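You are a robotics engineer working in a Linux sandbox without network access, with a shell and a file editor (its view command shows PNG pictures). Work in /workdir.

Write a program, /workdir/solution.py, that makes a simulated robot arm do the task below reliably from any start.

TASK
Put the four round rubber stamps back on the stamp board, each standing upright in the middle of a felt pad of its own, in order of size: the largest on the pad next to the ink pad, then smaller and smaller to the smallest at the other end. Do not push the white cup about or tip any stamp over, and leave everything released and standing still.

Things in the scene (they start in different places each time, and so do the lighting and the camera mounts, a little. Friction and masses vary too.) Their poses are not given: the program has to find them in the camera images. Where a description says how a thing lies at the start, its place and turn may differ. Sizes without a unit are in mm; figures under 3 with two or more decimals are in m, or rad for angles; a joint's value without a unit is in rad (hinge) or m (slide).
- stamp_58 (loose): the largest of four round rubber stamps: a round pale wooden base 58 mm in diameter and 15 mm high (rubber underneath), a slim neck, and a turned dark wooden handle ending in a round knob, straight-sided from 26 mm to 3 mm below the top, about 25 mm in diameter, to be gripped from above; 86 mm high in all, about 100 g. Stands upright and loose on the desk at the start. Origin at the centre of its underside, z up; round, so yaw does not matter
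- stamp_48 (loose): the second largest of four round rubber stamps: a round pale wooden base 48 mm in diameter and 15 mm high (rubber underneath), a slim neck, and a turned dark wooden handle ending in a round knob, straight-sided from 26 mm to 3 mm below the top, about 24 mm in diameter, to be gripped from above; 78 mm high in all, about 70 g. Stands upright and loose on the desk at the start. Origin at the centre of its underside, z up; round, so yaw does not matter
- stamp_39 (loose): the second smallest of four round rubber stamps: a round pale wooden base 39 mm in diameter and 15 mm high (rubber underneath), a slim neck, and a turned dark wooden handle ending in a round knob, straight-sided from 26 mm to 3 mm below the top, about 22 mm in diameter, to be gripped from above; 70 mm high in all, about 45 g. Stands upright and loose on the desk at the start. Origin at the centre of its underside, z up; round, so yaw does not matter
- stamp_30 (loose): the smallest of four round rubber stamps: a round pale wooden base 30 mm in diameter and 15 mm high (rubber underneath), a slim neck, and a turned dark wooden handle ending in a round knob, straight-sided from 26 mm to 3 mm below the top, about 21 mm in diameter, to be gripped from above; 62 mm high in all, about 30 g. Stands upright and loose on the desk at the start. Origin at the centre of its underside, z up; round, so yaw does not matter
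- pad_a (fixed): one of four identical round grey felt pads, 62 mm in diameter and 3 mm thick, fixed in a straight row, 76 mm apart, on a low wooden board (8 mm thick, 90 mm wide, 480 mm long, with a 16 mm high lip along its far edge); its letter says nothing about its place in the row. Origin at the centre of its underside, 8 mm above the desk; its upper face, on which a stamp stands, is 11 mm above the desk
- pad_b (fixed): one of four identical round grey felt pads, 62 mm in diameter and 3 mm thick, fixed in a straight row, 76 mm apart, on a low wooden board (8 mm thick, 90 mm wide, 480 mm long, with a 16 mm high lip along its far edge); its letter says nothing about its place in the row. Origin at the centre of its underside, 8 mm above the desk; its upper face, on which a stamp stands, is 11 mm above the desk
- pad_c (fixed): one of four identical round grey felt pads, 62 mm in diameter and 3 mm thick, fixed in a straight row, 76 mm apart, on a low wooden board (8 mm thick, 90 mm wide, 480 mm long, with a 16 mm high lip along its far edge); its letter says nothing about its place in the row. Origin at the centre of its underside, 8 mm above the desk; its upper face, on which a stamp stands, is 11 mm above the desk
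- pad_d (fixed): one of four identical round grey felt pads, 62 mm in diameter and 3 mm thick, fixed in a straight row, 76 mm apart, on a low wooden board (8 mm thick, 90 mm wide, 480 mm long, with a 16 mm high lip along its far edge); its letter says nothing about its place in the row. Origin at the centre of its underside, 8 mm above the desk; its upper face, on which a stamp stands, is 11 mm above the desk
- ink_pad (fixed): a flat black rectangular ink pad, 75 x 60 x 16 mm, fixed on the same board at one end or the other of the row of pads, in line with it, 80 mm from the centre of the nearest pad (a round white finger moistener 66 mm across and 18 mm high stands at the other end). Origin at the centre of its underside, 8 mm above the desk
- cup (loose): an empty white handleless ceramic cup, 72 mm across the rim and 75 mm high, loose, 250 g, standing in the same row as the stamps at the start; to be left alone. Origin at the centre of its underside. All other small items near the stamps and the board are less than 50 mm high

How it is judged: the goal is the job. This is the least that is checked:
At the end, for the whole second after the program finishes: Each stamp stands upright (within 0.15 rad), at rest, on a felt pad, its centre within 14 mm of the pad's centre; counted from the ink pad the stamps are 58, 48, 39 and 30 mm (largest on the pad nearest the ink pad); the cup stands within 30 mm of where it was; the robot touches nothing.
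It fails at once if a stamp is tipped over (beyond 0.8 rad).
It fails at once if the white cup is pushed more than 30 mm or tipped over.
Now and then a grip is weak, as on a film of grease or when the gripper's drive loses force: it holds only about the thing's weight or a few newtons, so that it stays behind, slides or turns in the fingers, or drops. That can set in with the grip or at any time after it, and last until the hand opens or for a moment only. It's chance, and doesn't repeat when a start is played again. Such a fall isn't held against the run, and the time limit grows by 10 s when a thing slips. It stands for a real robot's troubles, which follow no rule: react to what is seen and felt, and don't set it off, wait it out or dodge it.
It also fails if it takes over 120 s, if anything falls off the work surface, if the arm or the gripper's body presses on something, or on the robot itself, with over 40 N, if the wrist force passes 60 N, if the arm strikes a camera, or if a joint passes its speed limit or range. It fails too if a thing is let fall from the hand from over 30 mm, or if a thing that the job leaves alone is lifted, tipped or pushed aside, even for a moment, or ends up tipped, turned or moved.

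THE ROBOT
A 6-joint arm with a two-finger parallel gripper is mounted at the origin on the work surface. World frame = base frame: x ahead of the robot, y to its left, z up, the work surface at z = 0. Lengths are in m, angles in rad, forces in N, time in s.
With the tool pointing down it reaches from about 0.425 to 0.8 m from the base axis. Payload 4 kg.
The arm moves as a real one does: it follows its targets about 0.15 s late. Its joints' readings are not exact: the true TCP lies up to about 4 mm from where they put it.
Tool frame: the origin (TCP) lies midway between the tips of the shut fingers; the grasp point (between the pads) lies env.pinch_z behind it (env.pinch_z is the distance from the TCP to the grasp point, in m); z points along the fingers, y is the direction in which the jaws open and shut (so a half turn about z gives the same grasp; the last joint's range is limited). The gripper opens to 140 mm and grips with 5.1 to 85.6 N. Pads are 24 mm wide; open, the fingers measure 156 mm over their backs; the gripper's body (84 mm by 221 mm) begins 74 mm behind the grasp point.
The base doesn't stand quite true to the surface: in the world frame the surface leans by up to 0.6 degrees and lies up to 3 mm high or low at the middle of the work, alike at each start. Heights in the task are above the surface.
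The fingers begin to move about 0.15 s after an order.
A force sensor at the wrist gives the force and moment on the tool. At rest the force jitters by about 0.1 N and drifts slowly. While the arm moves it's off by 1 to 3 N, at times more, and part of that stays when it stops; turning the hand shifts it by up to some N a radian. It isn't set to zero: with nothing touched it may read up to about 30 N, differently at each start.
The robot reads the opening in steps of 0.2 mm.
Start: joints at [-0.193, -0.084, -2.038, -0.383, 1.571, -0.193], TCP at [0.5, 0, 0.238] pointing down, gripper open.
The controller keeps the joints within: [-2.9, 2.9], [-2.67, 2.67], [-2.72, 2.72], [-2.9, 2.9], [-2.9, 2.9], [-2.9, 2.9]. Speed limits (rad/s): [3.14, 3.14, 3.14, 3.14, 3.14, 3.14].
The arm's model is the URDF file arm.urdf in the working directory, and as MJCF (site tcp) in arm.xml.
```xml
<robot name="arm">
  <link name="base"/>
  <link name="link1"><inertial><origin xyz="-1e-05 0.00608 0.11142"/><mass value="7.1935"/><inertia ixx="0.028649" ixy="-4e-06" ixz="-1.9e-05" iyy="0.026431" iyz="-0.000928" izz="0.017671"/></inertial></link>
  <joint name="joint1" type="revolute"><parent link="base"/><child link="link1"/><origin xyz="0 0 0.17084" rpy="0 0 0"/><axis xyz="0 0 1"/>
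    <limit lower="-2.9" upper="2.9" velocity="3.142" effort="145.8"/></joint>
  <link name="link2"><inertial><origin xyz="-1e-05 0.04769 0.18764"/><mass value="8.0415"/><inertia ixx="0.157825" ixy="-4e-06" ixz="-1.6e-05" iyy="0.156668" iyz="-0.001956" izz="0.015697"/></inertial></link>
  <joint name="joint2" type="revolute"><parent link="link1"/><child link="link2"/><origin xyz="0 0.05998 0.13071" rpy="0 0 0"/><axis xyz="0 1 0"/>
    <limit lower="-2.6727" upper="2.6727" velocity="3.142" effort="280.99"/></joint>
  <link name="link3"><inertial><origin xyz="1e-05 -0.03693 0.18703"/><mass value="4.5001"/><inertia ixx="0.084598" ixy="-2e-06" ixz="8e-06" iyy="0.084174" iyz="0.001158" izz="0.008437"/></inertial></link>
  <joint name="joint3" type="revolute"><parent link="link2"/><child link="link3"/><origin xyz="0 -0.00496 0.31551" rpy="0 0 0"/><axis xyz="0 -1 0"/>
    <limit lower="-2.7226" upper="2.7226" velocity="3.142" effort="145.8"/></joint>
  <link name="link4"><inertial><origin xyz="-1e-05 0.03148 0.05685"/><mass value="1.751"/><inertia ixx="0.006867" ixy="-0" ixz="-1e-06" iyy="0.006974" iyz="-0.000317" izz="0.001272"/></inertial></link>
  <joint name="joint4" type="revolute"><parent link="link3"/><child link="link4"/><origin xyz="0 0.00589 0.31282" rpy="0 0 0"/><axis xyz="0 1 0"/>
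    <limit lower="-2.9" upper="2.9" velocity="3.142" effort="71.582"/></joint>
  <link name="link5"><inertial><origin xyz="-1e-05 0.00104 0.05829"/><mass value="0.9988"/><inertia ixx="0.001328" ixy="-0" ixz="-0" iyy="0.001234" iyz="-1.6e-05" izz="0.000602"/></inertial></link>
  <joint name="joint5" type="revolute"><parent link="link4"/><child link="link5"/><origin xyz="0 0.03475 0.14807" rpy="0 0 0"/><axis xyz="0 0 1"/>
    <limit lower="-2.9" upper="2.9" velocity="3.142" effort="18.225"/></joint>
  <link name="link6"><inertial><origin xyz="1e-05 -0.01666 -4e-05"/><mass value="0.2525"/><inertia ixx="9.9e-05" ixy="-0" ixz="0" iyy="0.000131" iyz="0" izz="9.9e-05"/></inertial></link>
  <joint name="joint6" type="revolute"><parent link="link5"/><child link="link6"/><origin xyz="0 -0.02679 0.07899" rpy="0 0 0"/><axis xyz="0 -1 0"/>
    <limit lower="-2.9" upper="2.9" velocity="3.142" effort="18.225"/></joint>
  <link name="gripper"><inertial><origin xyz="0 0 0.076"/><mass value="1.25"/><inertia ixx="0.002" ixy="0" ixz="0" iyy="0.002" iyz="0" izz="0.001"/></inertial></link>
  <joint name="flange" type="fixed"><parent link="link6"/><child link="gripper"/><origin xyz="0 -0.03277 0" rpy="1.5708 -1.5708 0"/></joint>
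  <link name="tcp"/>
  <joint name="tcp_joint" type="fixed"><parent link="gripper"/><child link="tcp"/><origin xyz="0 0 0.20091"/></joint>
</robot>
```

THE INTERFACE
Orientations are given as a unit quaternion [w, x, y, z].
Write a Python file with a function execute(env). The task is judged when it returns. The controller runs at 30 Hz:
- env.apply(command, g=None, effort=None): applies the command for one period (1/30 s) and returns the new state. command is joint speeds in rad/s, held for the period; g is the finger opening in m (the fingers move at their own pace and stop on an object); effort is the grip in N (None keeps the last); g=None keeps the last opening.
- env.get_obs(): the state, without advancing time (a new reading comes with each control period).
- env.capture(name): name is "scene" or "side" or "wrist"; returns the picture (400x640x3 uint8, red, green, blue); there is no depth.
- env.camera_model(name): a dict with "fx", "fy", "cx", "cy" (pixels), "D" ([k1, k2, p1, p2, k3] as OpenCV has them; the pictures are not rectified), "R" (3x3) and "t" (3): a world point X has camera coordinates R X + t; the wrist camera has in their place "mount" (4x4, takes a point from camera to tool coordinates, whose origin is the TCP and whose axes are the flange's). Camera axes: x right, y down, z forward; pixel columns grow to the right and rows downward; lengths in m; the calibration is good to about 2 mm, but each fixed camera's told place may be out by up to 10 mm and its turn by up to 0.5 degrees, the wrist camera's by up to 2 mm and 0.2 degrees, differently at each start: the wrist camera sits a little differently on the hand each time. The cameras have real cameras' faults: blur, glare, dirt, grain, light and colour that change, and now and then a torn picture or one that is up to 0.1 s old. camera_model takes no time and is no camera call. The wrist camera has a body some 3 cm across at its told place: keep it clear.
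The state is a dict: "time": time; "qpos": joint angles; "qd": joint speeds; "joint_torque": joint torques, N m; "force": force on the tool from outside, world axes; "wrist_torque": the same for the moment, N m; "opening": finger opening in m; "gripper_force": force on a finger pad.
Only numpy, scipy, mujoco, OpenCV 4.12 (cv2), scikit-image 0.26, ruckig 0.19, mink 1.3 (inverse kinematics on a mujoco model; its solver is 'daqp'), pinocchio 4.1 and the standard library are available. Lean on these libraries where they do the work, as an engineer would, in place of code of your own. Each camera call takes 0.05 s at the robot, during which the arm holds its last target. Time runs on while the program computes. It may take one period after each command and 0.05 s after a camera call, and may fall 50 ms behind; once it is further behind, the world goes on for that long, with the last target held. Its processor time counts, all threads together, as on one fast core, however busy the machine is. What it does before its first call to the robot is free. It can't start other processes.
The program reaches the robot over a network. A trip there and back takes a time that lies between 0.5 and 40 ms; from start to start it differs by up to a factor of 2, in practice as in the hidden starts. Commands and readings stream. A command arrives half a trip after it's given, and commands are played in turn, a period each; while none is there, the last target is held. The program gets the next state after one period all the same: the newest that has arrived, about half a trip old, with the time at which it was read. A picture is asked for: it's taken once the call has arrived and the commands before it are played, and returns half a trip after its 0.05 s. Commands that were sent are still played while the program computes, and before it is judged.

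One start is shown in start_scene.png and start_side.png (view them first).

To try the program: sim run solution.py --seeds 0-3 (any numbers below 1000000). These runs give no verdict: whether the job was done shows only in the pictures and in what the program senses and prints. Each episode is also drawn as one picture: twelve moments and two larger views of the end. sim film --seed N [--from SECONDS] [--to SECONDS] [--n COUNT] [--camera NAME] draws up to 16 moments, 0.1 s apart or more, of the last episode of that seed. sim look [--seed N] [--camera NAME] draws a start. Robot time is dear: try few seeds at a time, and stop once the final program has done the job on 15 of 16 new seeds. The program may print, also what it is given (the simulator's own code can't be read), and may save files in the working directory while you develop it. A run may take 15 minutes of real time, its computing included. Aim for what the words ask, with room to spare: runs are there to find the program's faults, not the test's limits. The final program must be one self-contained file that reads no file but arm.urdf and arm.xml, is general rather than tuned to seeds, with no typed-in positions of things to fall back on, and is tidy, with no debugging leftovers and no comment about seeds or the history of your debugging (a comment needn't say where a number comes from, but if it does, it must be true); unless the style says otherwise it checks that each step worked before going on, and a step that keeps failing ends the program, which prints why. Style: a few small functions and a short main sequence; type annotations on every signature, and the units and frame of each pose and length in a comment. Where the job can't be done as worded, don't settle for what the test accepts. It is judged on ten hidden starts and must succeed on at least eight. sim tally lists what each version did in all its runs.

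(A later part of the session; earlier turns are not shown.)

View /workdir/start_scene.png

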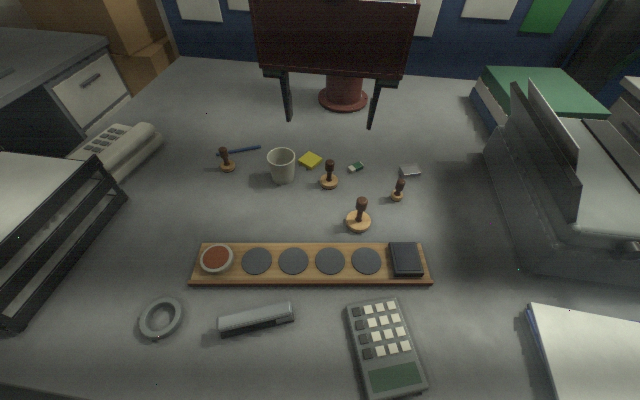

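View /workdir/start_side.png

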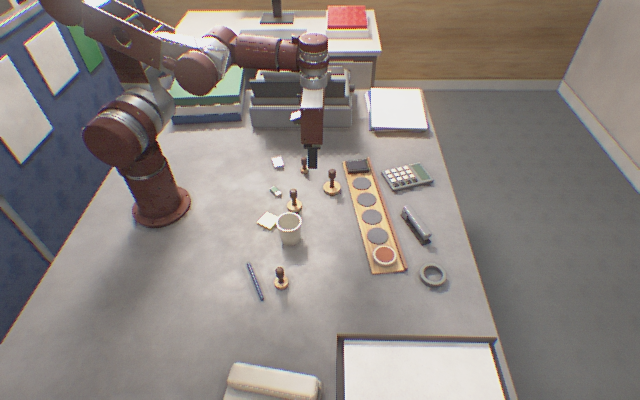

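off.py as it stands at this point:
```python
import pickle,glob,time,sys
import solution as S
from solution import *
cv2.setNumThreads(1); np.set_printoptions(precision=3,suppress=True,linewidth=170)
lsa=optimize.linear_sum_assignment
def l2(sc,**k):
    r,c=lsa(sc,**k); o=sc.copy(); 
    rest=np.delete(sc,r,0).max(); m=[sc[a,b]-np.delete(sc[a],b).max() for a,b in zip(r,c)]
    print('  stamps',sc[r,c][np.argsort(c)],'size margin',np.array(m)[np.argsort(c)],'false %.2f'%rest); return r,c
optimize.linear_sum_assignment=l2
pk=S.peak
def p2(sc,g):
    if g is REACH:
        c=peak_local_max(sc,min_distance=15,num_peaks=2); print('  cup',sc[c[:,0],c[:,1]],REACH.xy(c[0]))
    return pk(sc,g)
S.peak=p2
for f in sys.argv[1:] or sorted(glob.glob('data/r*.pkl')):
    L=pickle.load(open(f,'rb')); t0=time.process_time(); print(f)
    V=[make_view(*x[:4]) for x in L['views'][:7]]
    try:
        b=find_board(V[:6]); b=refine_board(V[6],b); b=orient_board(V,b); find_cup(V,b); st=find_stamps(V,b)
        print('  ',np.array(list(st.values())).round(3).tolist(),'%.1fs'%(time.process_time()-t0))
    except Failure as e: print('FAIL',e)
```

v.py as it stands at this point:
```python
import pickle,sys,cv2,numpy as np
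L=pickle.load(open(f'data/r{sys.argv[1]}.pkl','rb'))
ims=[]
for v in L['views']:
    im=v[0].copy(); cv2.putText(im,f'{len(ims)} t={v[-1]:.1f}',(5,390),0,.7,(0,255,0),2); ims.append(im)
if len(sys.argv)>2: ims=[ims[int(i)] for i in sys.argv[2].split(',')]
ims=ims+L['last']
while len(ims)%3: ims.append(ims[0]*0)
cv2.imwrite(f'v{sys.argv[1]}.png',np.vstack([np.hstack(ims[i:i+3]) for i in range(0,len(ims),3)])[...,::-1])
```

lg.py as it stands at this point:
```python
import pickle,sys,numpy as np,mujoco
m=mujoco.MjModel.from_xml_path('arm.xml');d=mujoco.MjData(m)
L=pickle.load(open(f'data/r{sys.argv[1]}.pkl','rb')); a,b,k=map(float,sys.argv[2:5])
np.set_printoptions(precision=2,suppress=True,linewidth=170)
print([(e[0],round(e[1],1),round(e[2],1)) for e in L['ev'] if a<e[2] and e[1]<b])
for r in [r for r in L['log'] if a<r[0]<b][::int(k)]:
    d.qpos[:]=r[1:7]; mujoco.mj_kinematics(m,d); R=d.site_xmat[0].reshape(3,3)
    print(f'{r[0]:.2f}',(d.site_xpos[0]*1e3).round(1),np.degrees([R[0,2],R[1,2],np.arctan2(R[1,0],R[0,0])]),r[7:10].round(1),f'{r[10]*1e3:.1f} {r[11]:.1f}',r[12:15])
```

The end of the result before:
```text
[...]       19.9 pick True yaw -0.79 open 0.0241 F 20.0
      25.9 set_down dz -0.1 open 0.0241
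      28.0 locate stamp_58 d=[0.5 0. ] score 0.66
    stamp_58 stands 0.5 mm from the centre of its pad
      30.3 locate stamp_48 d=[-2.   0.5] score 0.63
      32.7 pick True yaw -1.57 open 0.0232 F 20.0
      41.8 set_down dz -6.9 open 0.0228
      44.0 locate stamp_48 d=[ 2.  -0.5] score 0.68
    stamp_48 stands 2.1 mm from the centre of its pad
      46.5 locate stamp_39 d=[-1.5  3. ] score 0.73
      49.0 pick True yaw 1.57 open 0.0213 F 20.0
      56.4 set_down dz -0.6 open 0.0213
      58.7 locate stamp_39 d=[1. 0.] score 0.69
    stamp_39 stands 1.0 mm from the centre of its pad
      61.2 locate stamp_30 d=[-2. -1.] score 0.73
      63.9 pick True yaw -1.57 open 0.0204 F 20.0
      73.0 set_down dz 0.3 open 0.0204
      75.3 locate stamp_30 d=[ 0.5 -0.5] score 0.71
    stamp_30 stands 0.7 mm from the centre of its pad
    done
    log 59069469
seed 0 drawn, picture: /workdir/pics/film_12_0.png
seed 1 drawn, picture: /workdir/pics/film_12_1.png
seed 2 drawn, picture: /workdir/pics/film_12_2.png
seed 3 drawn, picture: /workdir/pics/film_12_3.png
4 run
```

```bash
cd /workdir; python off.py data/r59068934.pkl; python v.py 59068934; python lg.py 59069517 48.6 50.4 1; python lg.py 59069469 32 42.2 5; python lg.py 59071807 25 27.2 2
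```

View /workdir/v59068934.png

View /workdir/pics/film_12_3.png

```text
data/r59068934.pkl
  cup [0.744 0.118] [ 0.486 -0.158]
  stamps [0.775 0.366 0.344 0.591] size margin [0.37  0.101 0.111 0.205] false 0.16
FAIL not all four stamps are to be seen
[('pick', 46.6, 49.2), ('carry_route', 49.2, 49.2), ('carry', 49.2, 49.9)]
48.61 [503.5 177.2  38.9] [  0.  -0. -60.] [ 0.5 -7.9 -3.2] 49.9 0.0 [-0.01  0.05 -0.02]
48.64 [503.6 177.3  39. ] [  0.03   0.   -60.  ] [ 0.8 -7.9 -3.5] 49.9 0.0 [-0.    0.04 -0.02]
48.67 [503.6 177.3  39. ] [  0.04   0.01 -60.  ] [ 0.6 -7.7 -3.4] 49.9 0.0 [ 0.01  0.03 -0.02]
48.71 [503.7 177.3  39. ] [  0.05   0.01 -60.  ] [ 0.8 -7.6 -3.2] 49.9 0.0 [-0.    0.04 -0.01]
48.74 [503.7 177.3  39. ] [  0.05   0.01 -60.  ] [ 0.6 -7.6 -3.4] 49.9 0.0 [ 0.    0.04 -0.03]
48.77 [503.7 177.3  39. ] [  0.05   0.01 -60.  ] [ 0.7 -7.6 -3.3] 49.9 0.0 [-0.01  0.06 -0.01]
48.81 [503.7 177.3  39. ] [  0.05   0.01 -60.  ] [ 0.5 -7.8 -3.2] 49.9 0.0 [-0.01  0.04 -0.02]
48.84 [503.7 177.3  39. ] [  0.05   0.01 -60.  ] [ 0.6 -7.7 -3. ] 47.5 0.0 [-0.01  0.03 -0.01]
48.88 [503.7 177.3  38.9] [  0.05   0.01 -60.  ] [ 0.8 -7.6 -3.4] 42.5 0.0 [ 0.    0.04 -0.02]
48.91 [503.7 177.3  38.9] [  0.05   0.01 -60.  ] [ 0.9 -7.5 -3.3] 36.2 0.0 [ 0.    0.05 -0.01]
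48.94 [503.7 177.3  38.9] [  0.04   0.01 -60.  ] [ 0.5 -7.7 -3.2] 29.3 0.0 [ 0.    0.05 -0.02]
48.98 [503.6 177.2  38.9] [  0.04  -0.   -60.  ] [ 0.5 -7.8 -2.8] 22.1 0.1 [-0.07  0.11 -0.01]
49.01 [503.6 177.3  38.8] [  0.03   0.01 -60.  ] [ 1.  -7.6 -3.4] 21.3 20.0 [ 0.03 -0.   -0.01]
49.04 [503.6 177.3  38.8] [  0.03   0.01 -60.  ] [ 0.9 -7.9 -3.2] 21.3 20.0 [ 0.02  0.02 -0.01]
49.08 [503.6 177.3  38.8] [  0.04   0.01 -60.  ] [ 0.9 -7.5 -3.2] 21.3 20.0 [ 0.01  0.02 -0.02]
49.11 [503.6 177.3  38.8] [  0.03   0.01 -60.  ] [ 0.6 -7.6 -3. ] 21.3 20.0 [ 0.02  0.02 -0.01]
49.14 [503.6 177.3  38.8] [  0.03   0.01 -60.  ] [ 0.7 -7.7 -3. ] 21.3 20.0 [ 0.02  0.02 -0.01]
49.17 [503.6 177.3  38.7] [  0.03   0.01 -60.  ] [ 0.9 -7.5 -3.8] 21.5 11.2 [ 0.02  0.03 -0.01]
49.21 [503.5 177.3  38.6] [  0.01   0.   -60.  ] [ 0.3 -7.9 -3.3] 21.7 3.9 [-0.    0.08 -0.02]
49.24 [503.5 177.2  38.6] [  0.01   0.   -60.  ] [ 0.7 -7.6 -3.5] 21.7 2.8 [-0.    0.04 -0.01]
49.27 [503.5 177.2  38.7] [  0.02   0.   -60.  ] [ 0.6 -7.6 -3.3] 21.7 2.6 [ 0.    0.07 -0.02]
49.31 [503.5 177.3  38.7] [  0.02   0.   -60.  ] [ 0.6 -7.7 -3.3] 21.7 2.5 [ 0.    0.08 -0.02]
49.34 [503.5 177.3  38.7] [  0.01   0.   -60.  ] [ 0.8 -7.5 -3.6] 21.7 2.5 [ 0.    0.05 -0.01]
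49.38 [503.3 177.2  38.7] [ -0.02  -0.   -60.  ] [ 1.2 -7.5 -4.2] 21.7 2.5 [ 0.04 -0.01 -0.02]
49.41 [503.  177.1  39.2] [ -0.08  -0.02 -60.01] [ 0.8 -7.7 -4.5] 21.7 2.5 [-0.02  0.02 -0.01]
49.44 [502.8 177.1  40.1] [ -0.12  -0.02 -60.01] [ 1.  -7.6 -4.6] 21.7 2.5 [ 0.01  0.02 -0.  ]
49.48 [502.6 177.1  41.6] [ -0.15  -0.02 -60.  ] [ 0.9 -7.5 -4.6] 21.7 2.5 [ 0.01  0.04 -0.02]
49.51 [502.6 177.1  43.8] [ -0.15  -0.02 -60.  ] [ 0.9 -7.8 -4.5] 21.7 2.5 [ 0.03  0.03 -0.02]
49.54 [502.6 177.1  46.4] [ -0.14  -0.02 -60.01] [ 1.  -7.7 -4.5] 21.5 2.5 [ 0.03  0.   -0.01]
49.58 [502.5 177.   49.5] [ -0.14  -0.02 -60.01] [ 0.8 -7.1 -3.8] 21.5 2.5 [ 0.01  0.02 -0.02]
49.61 [502.4 177.1  52.9] [ -0.15  -0.02 -60.  ] [-0.5 -7.6 -4.7] 21.5 2.5 [ 0.02  0.01 -0.  ]
49.64 [502.3 177.1  56.9] [ -0.16  -0.02 -60.  ] [-0.1 -8.9 -5. ] 21.5 2.5 [ 0.03  0.04 -0.02]
49.67 [502.5 177.1  61.2] [ -0.13  -0.02 -60.  ] [ 0.3 -8.8 -5.1] 21.3 2.5 [ 0.02  0.05 -0.02]
49.71 [502.7 177.1  66. ] [ -0.08  -0.02 -60.  ] [ 1.2 -9.2 -2.6] 17.8 1.6 [-0.06  0.13 -0.01]
49.74 [503.1 177.2  70.8] [ -0.01  -0.   -60.  ] [ 1.2 -8.6 -2.6] 8.9 0.0 [ 0.02  0.03 -0.02]
49.77 [503.4 177.3  75.4] [  0.04   0.01 -59.99] [ 1.3 -8.3 -3.1] 4.6 0.0 [ 0.02  0.04 -0.02]
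49.81 [503.5 177.3  79.6] [  0.08   0.01 -59.99] [ 1.  -8.  -2.3] 2.2 0.0 [ 0.    0.03 -0.02]
49.84 [503.7 177.3  83.4] [  0.12   0.02 -60.  ] [ 1.4 -7.8 -3. ] 1.1 0.0 [-0.01  0.05 -0.02]
49.88 [503.8 177.3  86.6] [  0.16   0.02 -60.  ] [ 0.6 -7.7 -2.5] 0.7 0.0 [ 0.01  0.06 -0.02]
49.91 [504.  177.4  89.2] [  0.2    0.03 -59.99] [ 0.5 -7.4 -2. ] 0.4 0.0 [ 0.01  0.06 -0.01]
49.94 [504.1 177.5  91. ] [  0.21   0.04 -59.99] [ 0.6 -7.4 -2. ] 0.4 0.0 [ 0.01  0.03 -0.02]
49.98 [504.  177.4  92. ] [  0.19   0.03 -59.99] [ 0.5 -7.4 -2.4] 0.4 0.0 [-0.    0.03 -0.02]
50.01 [503.7 177.3  92.4] [  0.13   0.02 -60.  ] [ 0.8 -7.4 -2.8] 0.4 0.0 [-0.    0.03 -0.02]
50.04 [503.4 177.2  92.4] [  0.06   0.01 -60.  ] [ 0.5 -7.5 -3. ] 0.4 0.0 [ 0.    0.05 -0.01]
50.08 [503.  177.2  92.2] [ -0.01  -0.   -60.  ] [ 0.7 -7.5 -3.5] 0.4 0.0 [-0.    0.05 -0.01]
50.11 [502.8 177.2  92.1] [ -0.05  -0.01 -60.  ] [ 0.7 -7.5 -3.5] 3.0 0.0 [ 0.    0.07 -0.01]
50.14 [502.8 177.1  92. ] [ -0.08  -0.01 -60.  ] [ 0.7 -7.7 -3.1] 8.0 0.0 [ 0.    0.07 -0.02]
50.17 [502.8 177.1  92.1] [ -0.08  -0.02 -60.  ] [ 0.6 -7.8 -3.3] 14.3 0.0 [-0.    0.04 -0.02]
50.21 [502.9 177.1  92.1] [ -0.08  -0.01 -60.  ] [ 0.5 -7.8 -3.2] 21.0 0.0 [-0.01  0.05 -0.01]
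50.24 [503.  177.2  92.3] [ -0.07  -0.01 -60.  ] [ 0.9 -7.7 -3.6] 28.2 0.0 [-0.01  0.05 -0.01]
50.27 [503.1 177.2  92.4] [ -0.06  -0.01 -60.  ] [ 0.7 -7.6 -3.2] 35.6 0.0 [-0.    0.05 -0.02]
50.31 [503.1 177.2  92.4] [ -0.05  -0.01 -60.  ] [ 0.8 -7.6 -3.2] 42.3 0.0 [ 0.    0.04 -0.02]
50.34 [503.2 177.2  92.5] [ -0.04  -0.01 -60.  ] [ 0.6 -7.6 -3.5] 46.2 0.0 [-0.    0.04 -0.02]
50.38 [503.2 177.2  92.6] [ -0.03  -0.01 -60.  ] [ 0.5 -7.7 -3.1] 48.2 0.0 [ 0.    0.04 -0.01]
[('pick', 30.3, 32.7), ('carry_route', 32.7, 32.7), ('carry', 32.7, 38.2), ('set_down', 38.2, 41.8)]
32.03 [437. 121.  54.] [ -0.   0. -90.] [ 3.8 -1.   0.2] 49.9 0.0 [-0.01 -0.01  0.03]
32.20 [436.5 120.9  48.1] [ -0.07  -0.01 -90.  ] [ 3.3 -0.1 -0.6] 49.9 0.0 [-0.01  0.01  0.03]
32.37 [437.2 121.   48.1] [  0.06   0.   -90.  ] [ 3.4 -0.4 -0.2] 49.9 0.0 [-0.02 -0.01  0.02]
32.53 [437.1 120.9  48. ] [  0.05   0.   -90.  ] [ 3.3 -0.5  0.1] 42.5 0.0 [-0.01 -0.01  0.04]
32.70 [437.1 120.9  47.9] [  0.04  -0.   -90.  ] [ 3.6 -0.5 -0.2] 23.2 20.0 [-0.02 -0.01  0.03]
32.87 [437.  120.9  47.9] [  0.04  -0.   -90.  ] [ 3.5 -0.6  0.1] 23.2 20.0 [-0.02 -0.01  0.04]
33.03 [435.6 120.8  50.5] [ -0.21  -0.02 -90.01] [ 3.4 -0.2 -1.8] 23.2 20.0 [-0.   -0.    0.03]
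33.20 [435.3 120.8  65.5] [ -0.24  -0.02 -90.01] [ 2.5 -0.3 -1.5] 23.2 20.0 [-0.04 -0.    0.02]
33.37 [436.4 121.   88. ] [  0.01  -0.   -89.99] [ 4.2 -1.   0.2] 23.2 20.0 [-0.03  0.    0.03]
33.53 [436.6 121.  102.1] [  0.1    0.   -89.99] [ 3.8 -0.9  0.5] 23.2 18.9 [-0.01  0.01  0.04]
33.70 [436.3 120.9 104.7] [ -0.04  -0.   -89.97] [ 3.5  0.1 -0.7] 23.2 18.9 [0.   0.02 0.03]
33.87 [441.5 118.6 105.7] [  0.02   0.   -88.99] [ 2.9  0.9 -0.8] 23.2 18.9 [0.   0.03 0.03]
34.03 [455.  112.5 105.5] [ -0.02  -0.01 -86.45] [ 3.6 -1.3  0. ] 23.2 18.9 [-0.03  0.03  0.03]
34.20 [474.2 107.5 105.3] [ -0.05  -0.01 -82.8 ] [ 4.3 -1.3 -0.6] 23.2 18.9 [-0.04 -0.01  0.03]
34.37 [494.5 105.7 104.9] [ -0.08  -0.01 -78.82] [ 3.3 -1.  -1.3] 23.2 18.9 [-0.02 -0.02  0.04]
34.53 [515.  105.4 104.6] [ -0.12  -0.01 -74.78] [ 4.3 -0.1 -0.4] 23.2 18.9 [-0.01 -0.    0.04]
34.70 [535.5 105.7 104.3] [ -0.15  -0.01 -70.75] [ 3.8 -0.2 -0.6] 23.2 18.9 [-0.02 -0.01  0.04]
34.87 [556.1 106.8 103.9] [ -0.18  -0.01 -66.79] [ 3.5 -0.4 -0.6] 23.2 18.9 [-0.01 -0.01  0.02]
35.03 [576.5 108.8 103.5] [ -0.22  -0.01 -62.75] [ 3.7  0.9 -1.5] 23.2 18.9 [-0.01 -0.    0.02]
35.20 [596.9 109.5 103. ] [ -0.26  -0.01 -58.72] [ 3.4 -0.5 -1.4] 23.2 18.9 [-0.02 -0.01  0.04]
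35.37 [617.4 110.  102.6] [ -0.29  -0.01 -54.64] [ 5.4  0.1 -0.1] 23.2 18.9 [-0.02 -0.02  0.04]
35.53 [637.7 109.8 102.1] [ -0.33  -0.01 -50.56] [ 2.7  1.3 -0.2] 23.2 18.9 [ 0.01 -0.03  0.02]
35.70 [657.6 105.4 101.6] [ -0.36  -0.   -46.61] [ 4.4  0.1 -0.5] 23.2 18.9 [ 0.04 -0.03  0.03]
35.87 [675.6  93.9 101.2] [ -0.39  -0.   -43.08] [ 3.6 -0.5 -1.3] 23.2 18.9 [ 0.   -0.05  0.02]
36.03 [692.   78.9 100.9] [ -0.41   0.01 -39.85] [ 4.1  0.6 -0.5] 23.2 18.9 [ 0.   -0.02  0.03]
36.20 [707.2  62.7 100.5] [ -0.44   0.02 -36.62] [ 4.   0.9 -0. ] 23.2 18.9 [-0.   -0.04  0.03]
36.37 [719.1  44.8 100.1] [ -0.45   0.03 -33.09] [ 4.5  0.4 -0.6] 23.2 18.9 [ 0.01 -0.07  0.02]
36.53 [724.3  24.8  99.9] [ -0.47   0.04 -29.21] [ 4.4 -0.5 -0.8] 23.2 18.9 [-0.02 -0.06  0.03]
36.70 [725.4   4.3 100. ] [ -0.46   0.05 -25.2 ] [ 2.7  1.1 -0.7] 23.2 18.9 [-0.   -0.03  0.03]
36.87 [725.3 -16.3 100. ] [ -0.46   0.07 -21.17] [ 2.8  0.5 -0.4] 23.2 18.9 [-0.01 -0.03 -0.  ]
37.03 [723.1 -36.9  99.2] [ -0.55   0.1  -17.17] [ 4.1 -0.7 -1.2] 23.2 18.9 [-0.02 -0.07  0.02]
37.20 [714.6 -56.1  99.2] [ -0.55   0.11 -13.45] [ 4.8  0.3 -1.1] 23.2 18.9 [-0.02 -0.06  0.01]
37.37 [700.9 -73.   99.6] [ -0.53   0.12 -10.06] [ 5.2 -0.4  0.6] 23.2 18.9 [-0.03 -0.03  0.02]
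37.53 [684.5 -87.5 100.1] [-0.49  0.13 -6.69] [ 4.2 -0.2 -0.3] 23.2 18.9 [-0.04 -0.05 -0.  ]
37.70 [665.6 -96.5 100.5] [-0.47  0.12 -2.99] [ 4.4 -1.1 -0.8] 23.2 18.9 [-0.05 -0.04  0.01]
37.87 [645.5 -96.3 101.1] [-0.44  0.11  0.94] [ 3.  -0.4 -0.6] 23.2 18.9 [-0.05 -0.02 -0.  ]
38.03 [628.3 -88.9 101.6] [-0.42  0.11  4.31] [ 3.7 -0.6 -0.2] 23.2 18.9 [-0.01  0.03 -0.  ]
38.20 [619.3 -82.  102.5] [-0.33  0.09  6.21] [ 3.3 -0.  -0.4] 23.2 18.9 [0.03 0.04 0.  ]
38.37 [618.3 -80.4 104.7] [-0.08  0.01  6.7 ] [ 3.6 -0.2 -0.8] 23.2 18.9 [ 0.   -0.01  0.  ]
38.53 [618.1 -80.1 105.2] [-0.04  0.    6.78] [ 3.8 -0.4 -0.6] 23.2 18.9 [-0.01 -0.03 -0.01]
38.70 [618.3 -80.  105.5] [ 0.05 -0.03  6.8 ] [ 3.8 -0.2 -0.6] 23.2 18.9 [0.   0.01 0.01]
38.87 [618.4 -79.9 101.9] [ 0.08 -0.03  6.81] [ 3.3 -0.6 -0.5] 23.2 18.9 [-0.01 -0.01 -0.  ]
39.03 [618.1 -79.8  96.3] [ 0.01 -0.01  6.81] [ 3.6  0.1 -0.2] 23.2 18.9 [-0.01 -0.01  0.01]
39.20 [618.1 -79.8  91.3] [ 0.01 -0.01  6.81] [ 3.9 -0.3 -0. ] 23.2 18.9 [-0.01 -0.02 -0.  ]
39.37 [618.1 -79.8  86.3] [ 0.01 -0.01  6.81] [ 3.4  0.3 -0.5] 23.2 18.9 [ 0.01 -0.02  0.01]
39.53 [618.1 -79.8  81.3] [ 0.01 -0.01  6.81] [ 3.   0.1 -0.5] 23.2 18.9 [-0.01 -0.02  0.  ]
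39.70 [618.1 -79.8  76.3] [ 0.02 -0.01  6.81] [ 3.3 -0.  -0.5] 23.2 18.9 [-0.01 -0.02  0.01]
39.87 [618.1 -79.8  71.3] [ 0.02 -0.01  6.81] [ 3.2  0.1 -0.9] 23.2 18.9 [-0.01 -0.02  0.  ]
40.03 [617.8 -79.7  67. ] [-0.05  0.    6.81] [ 3.3 -0.3 -0.4] 23.2 18.9 [-0.   -0.01  0.02]
40.20 [618.3 -79.9  66.3] [ 0.05 -0.02  6.81] [ 3.4 -0.4 -0.3] 23.2 18.9 [-0.02 -0.02 -0.  ]
40.37 [618.1 -79.8  64.4] [ 0.02 -0.01  6.81] [ 3.1 -0.1 -0.7] 23.2 18.9 [ 0.   -0.02  0.  ]
40.53 [618.1 -79.8  62.7] [ 0.02 -0.01  6.81] [ 3.6 -0.2 -0.5] 23.2 18.9 [-0.   -0.02  0.01]
40.70 [618.1 -79.7  61. ] [ 0.02 -0.01  6.81] [ 3.1 -0.2 -0.4] 23.2 18.9 [ 0.01 -0.01 -0.  ]
40.87 [618.1 -79.8  59.3] [ 0.02 -0.01  6.81] [ 3.4  0.1 -0.2] 23.2 18.9 [ 0.   -0.01  0.01]
41.03 [618.6 -79.8  58.3] [ 0.1  -0.02  6.82] [3.2 0.4 1.7] 23.2 18.9 [ 0.09  0.06 -0.01]
41.20 [618.5 -79.7  56.4] [0.08 0.   6.82] [4.  0.3 1.4] 23.0 18.9 [ 0.1  -0.02 -0.02]
41.37 [618.3 -79.6  54.5] [0.04 0.01 6.82] [3.9 0.2 1. ] 23.0 18.9 [ 0.07 -0.03 -0.  ]
41.53 [618.2 -79.6  52.7] [0.03 0.01 6.82] [3.3 0.7 1.1] 23.0 18.9 [ 0.07 -0.03 -0.01]
41.70 [618.1 -79.7  51.1] [0.01 0.01 6.81] [ 3.3 -0.2  1. ] 22.8 18.9 [ 0.02 -0.04  0.  ]
41.87 [618.  -79.7  50.8] [-0.    0.    6.81] [4.  0.1 1. ] 22.8 18.9 [ 0.02 -0.06 -0.  ]
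42.03 [617.8 -79.7  51. ] [-0.04  0.01  6.82] [3.6 0.4 0.1] 30.4 0.0 [ 0.01 -0.02 -0.  ]
[('set_down', 23.4, 26.6)]
25.02 [ 658.2 -225.6   81.6] [  0.02  -0.01 -13.18] [  4.    7.7 -14.3] 24.1 20.0 [ 0.15 -0.04  0.  ]
25.08 [ 658.2 -225.6   79.5] [  0.02  -0.01 -13.18] [  4.1   8.2 -15. ] 24.1 20.0 [ 0.14 -0.04 -0.01]
25.15 [ 658.1 -225.6   77.5] [  0.01  -0.01 -13.18] [  4.    7.6 -14.4] 24.1 20.0 [ 0.16 -0.08 -0.  ]
25.22 [ 657.9 -225.5   75.8] [ -0.03   0.01 -13.18] [  4.3   7.5 -14.3] 24.1 20.0 [ 0.16 -0.03 -0.01]
25.28 [ 657.9 -225.5   75. ] [ -0.04   0.02 -13.18] [  3.9   7.6 -14.4] 24.1 20.0 [ 0.16 -0.04  0.01]
25.35 [ 658.2 -225.6   74.9] [  0.03  -0.02 -13.18] [  3.6   7.8 -14.2] 24.1 20.0 [ 0.15 -0.06  0.  ]
25.42 [ 658.4 -225.7   74.7] [  0.06  -0.03 -13.17] [  4.3   8.1 -14.1] 24.1 20.0 [ 0.16 -0.04  0.  ]
25.48 [ 658.4 -225.7   73.9] [  0.05  -0.03 -13.17] [  4.1   8.1 -14.1] 24.1 20.0 [ 0.16 -0.05 -0.  ]
25.55 [ 658.2 -225.6   73. ] [  0.03  -0.02 -13.17] [  4.    7.5 -14.4] 24.1 20.0 [ 0.16 -0.04 -0.  ]
25.62 [ 658.2 -225.6   72.3] [  0.02  -0.01 -13.17] [  4.3   7.7 -14.4] 24.1 20.0 [ 0.15 -0.06 -0.01]
25.68 [ 658.2 -225.6   71.6] [  0.02  -0.01 -13.17] [  3.7   8.1 -14.4] 24.1 20.0 [ 0.15 -0.05  0.01]
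25.75 [ 658.2 -225.6   71. ] [  0.02  -0.01 -13.17] [  3.9   7.8 -13.7] 24.1 20.0 [ 0.16 -0.07  0.01]
25.82 [ 658.2 -225.6   70.3] [  0.02  -0.01 -13.17] [  3.7   7.8 -14.1] 24.1 20.0 [ 0.16 -0.05  0.01]
25.88 [ 658.2 -225.6   69.6] [  0.02  -0.01 -13.18] [  4.1   8.  -14.2] 24.1 20.0 [ 0.16 -0.04  0.01]
25.95 [ 658.2 -225.6   68.9] [  0.02  -0.01 -13.17] [  4.2   8.  -13.9] 24.1 20.0 [ 0.15 -0.05 -0.01]
26.02 [ 658.2 -225.6   68.2] [  0.02  -0.01 -13.17] [  4.    7.8 -14. ] 24.1 20.0 [ 0.17 -0.05 -0.01]
26.08 [ 658.2 -225.6   67.6] [  0.02  -0.01 -13.17] [  3.9   7.9 -13.8] 24.1 20.0 [ 0.18 -0.05 -0.  ]
26.15 [ 658.2 -225.6   66.9] [  0.02  -0.01 -13.17] [  4.2   7.5 -14.2] 24.1 20.0 [ 0.15 -0.04 -0.  ]
26.22 [ 658.6 -225.6   66.8] [  0.09  -0.04 -13.17] [  3.2   8.5 -12.3] 24.1 20.0 [0.27 0.12 0.01]
26.28 [ 659.  -225.7   66.8] [  0.16  -0.06 -13.16] [ 2.2  9.5 -9.1] 24.1 20.0 [ 0.47  0.4  -0.  ]
26.35 [ 659.4 -225.8   66.8] [  0.23  -0.09 -13.16] [ 1.2  9.9 -5.7] 24.1 19.9 [0.67 0.71 0.  ]
26.42 [ 659.7 -225.9   66.9] [  0.29  -0.12 -13.15] [ 0.4 10.3 -3.9] 24.1 19.9 [0.78 0.89 0.01]
26.48 [ 659.8 -226.    66.9] [  0.31  -0.12 -13.15] [ 0.2 10.5 -3.4] 24.1 19.9 [0.8  0.91 0.02]
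26.55 [ 659.8 -226.    66.9] [  0.31  -0.12 -13.15] [ 0.4 10.2 -4.1] 24.1 19.9 [ 0.78  0.87 -0.  ]
26.62 [ 659.4 -225.9   66.9] [  0.23  -0.09 -13.16] [ 1.4  9.7 -7.1] 24.1 20.0 [0.58 0.55 0.  ]
26.68 [ 659.  -225.7   66.8] [  0.15  -0.06 -13.16] [ 2.7  9.2 -9.8] 24.1 20.0 [0.4  0.24 0.  ]
26.75 [ 658.7 -225.6   66.8] [  0.11  -0.04 -13.16] [  3.5   8.5 -10.6] 24.1 20.0 [ 0.3   0.08 -0.02]
26.82 [ 658.1 -225.6   66.1] [ -0.02  -0.   -13.17] [  3.6   7.6 -13.5] 31.7 0.0 [ 0.15 -0.04  0.01]
26.88 [ 657.6 -225.5   65.6] [ -0.09   0.03 -13.18] [  3.6   7.7 -13.7] 43.8 0.0 [ 0.12 -0.02  0.  ]
26.95 [ 657.8 -225.4   66. ] [ -0.05   0.02 -13.17] [  3.9   7.7 -13.4] 48.4 0.0 [ 0.15 -0.05 -0.  ]
27.02 [ 657.9 -225.5   66.4] [ -0.03  -0.   -13.17] [  4.3   7.6 -13. ] 49.7 0.0 [ 0.16 -0.06  0.01]
27.08 [ 657.9 -225.6   66.5] [ -0.02  -0.   -13.18] [  4.    7.6 -13.4] 49.9 0.0 [ 0.13 -0.05 -0.  ]
27.15 [ 658.  -225.4   66.6] [ -0.02  -0.   -13.17] [  4.3   7.9 -13.3] 49.9 0.0 [ 0.16 -0.05  0.  ]
```

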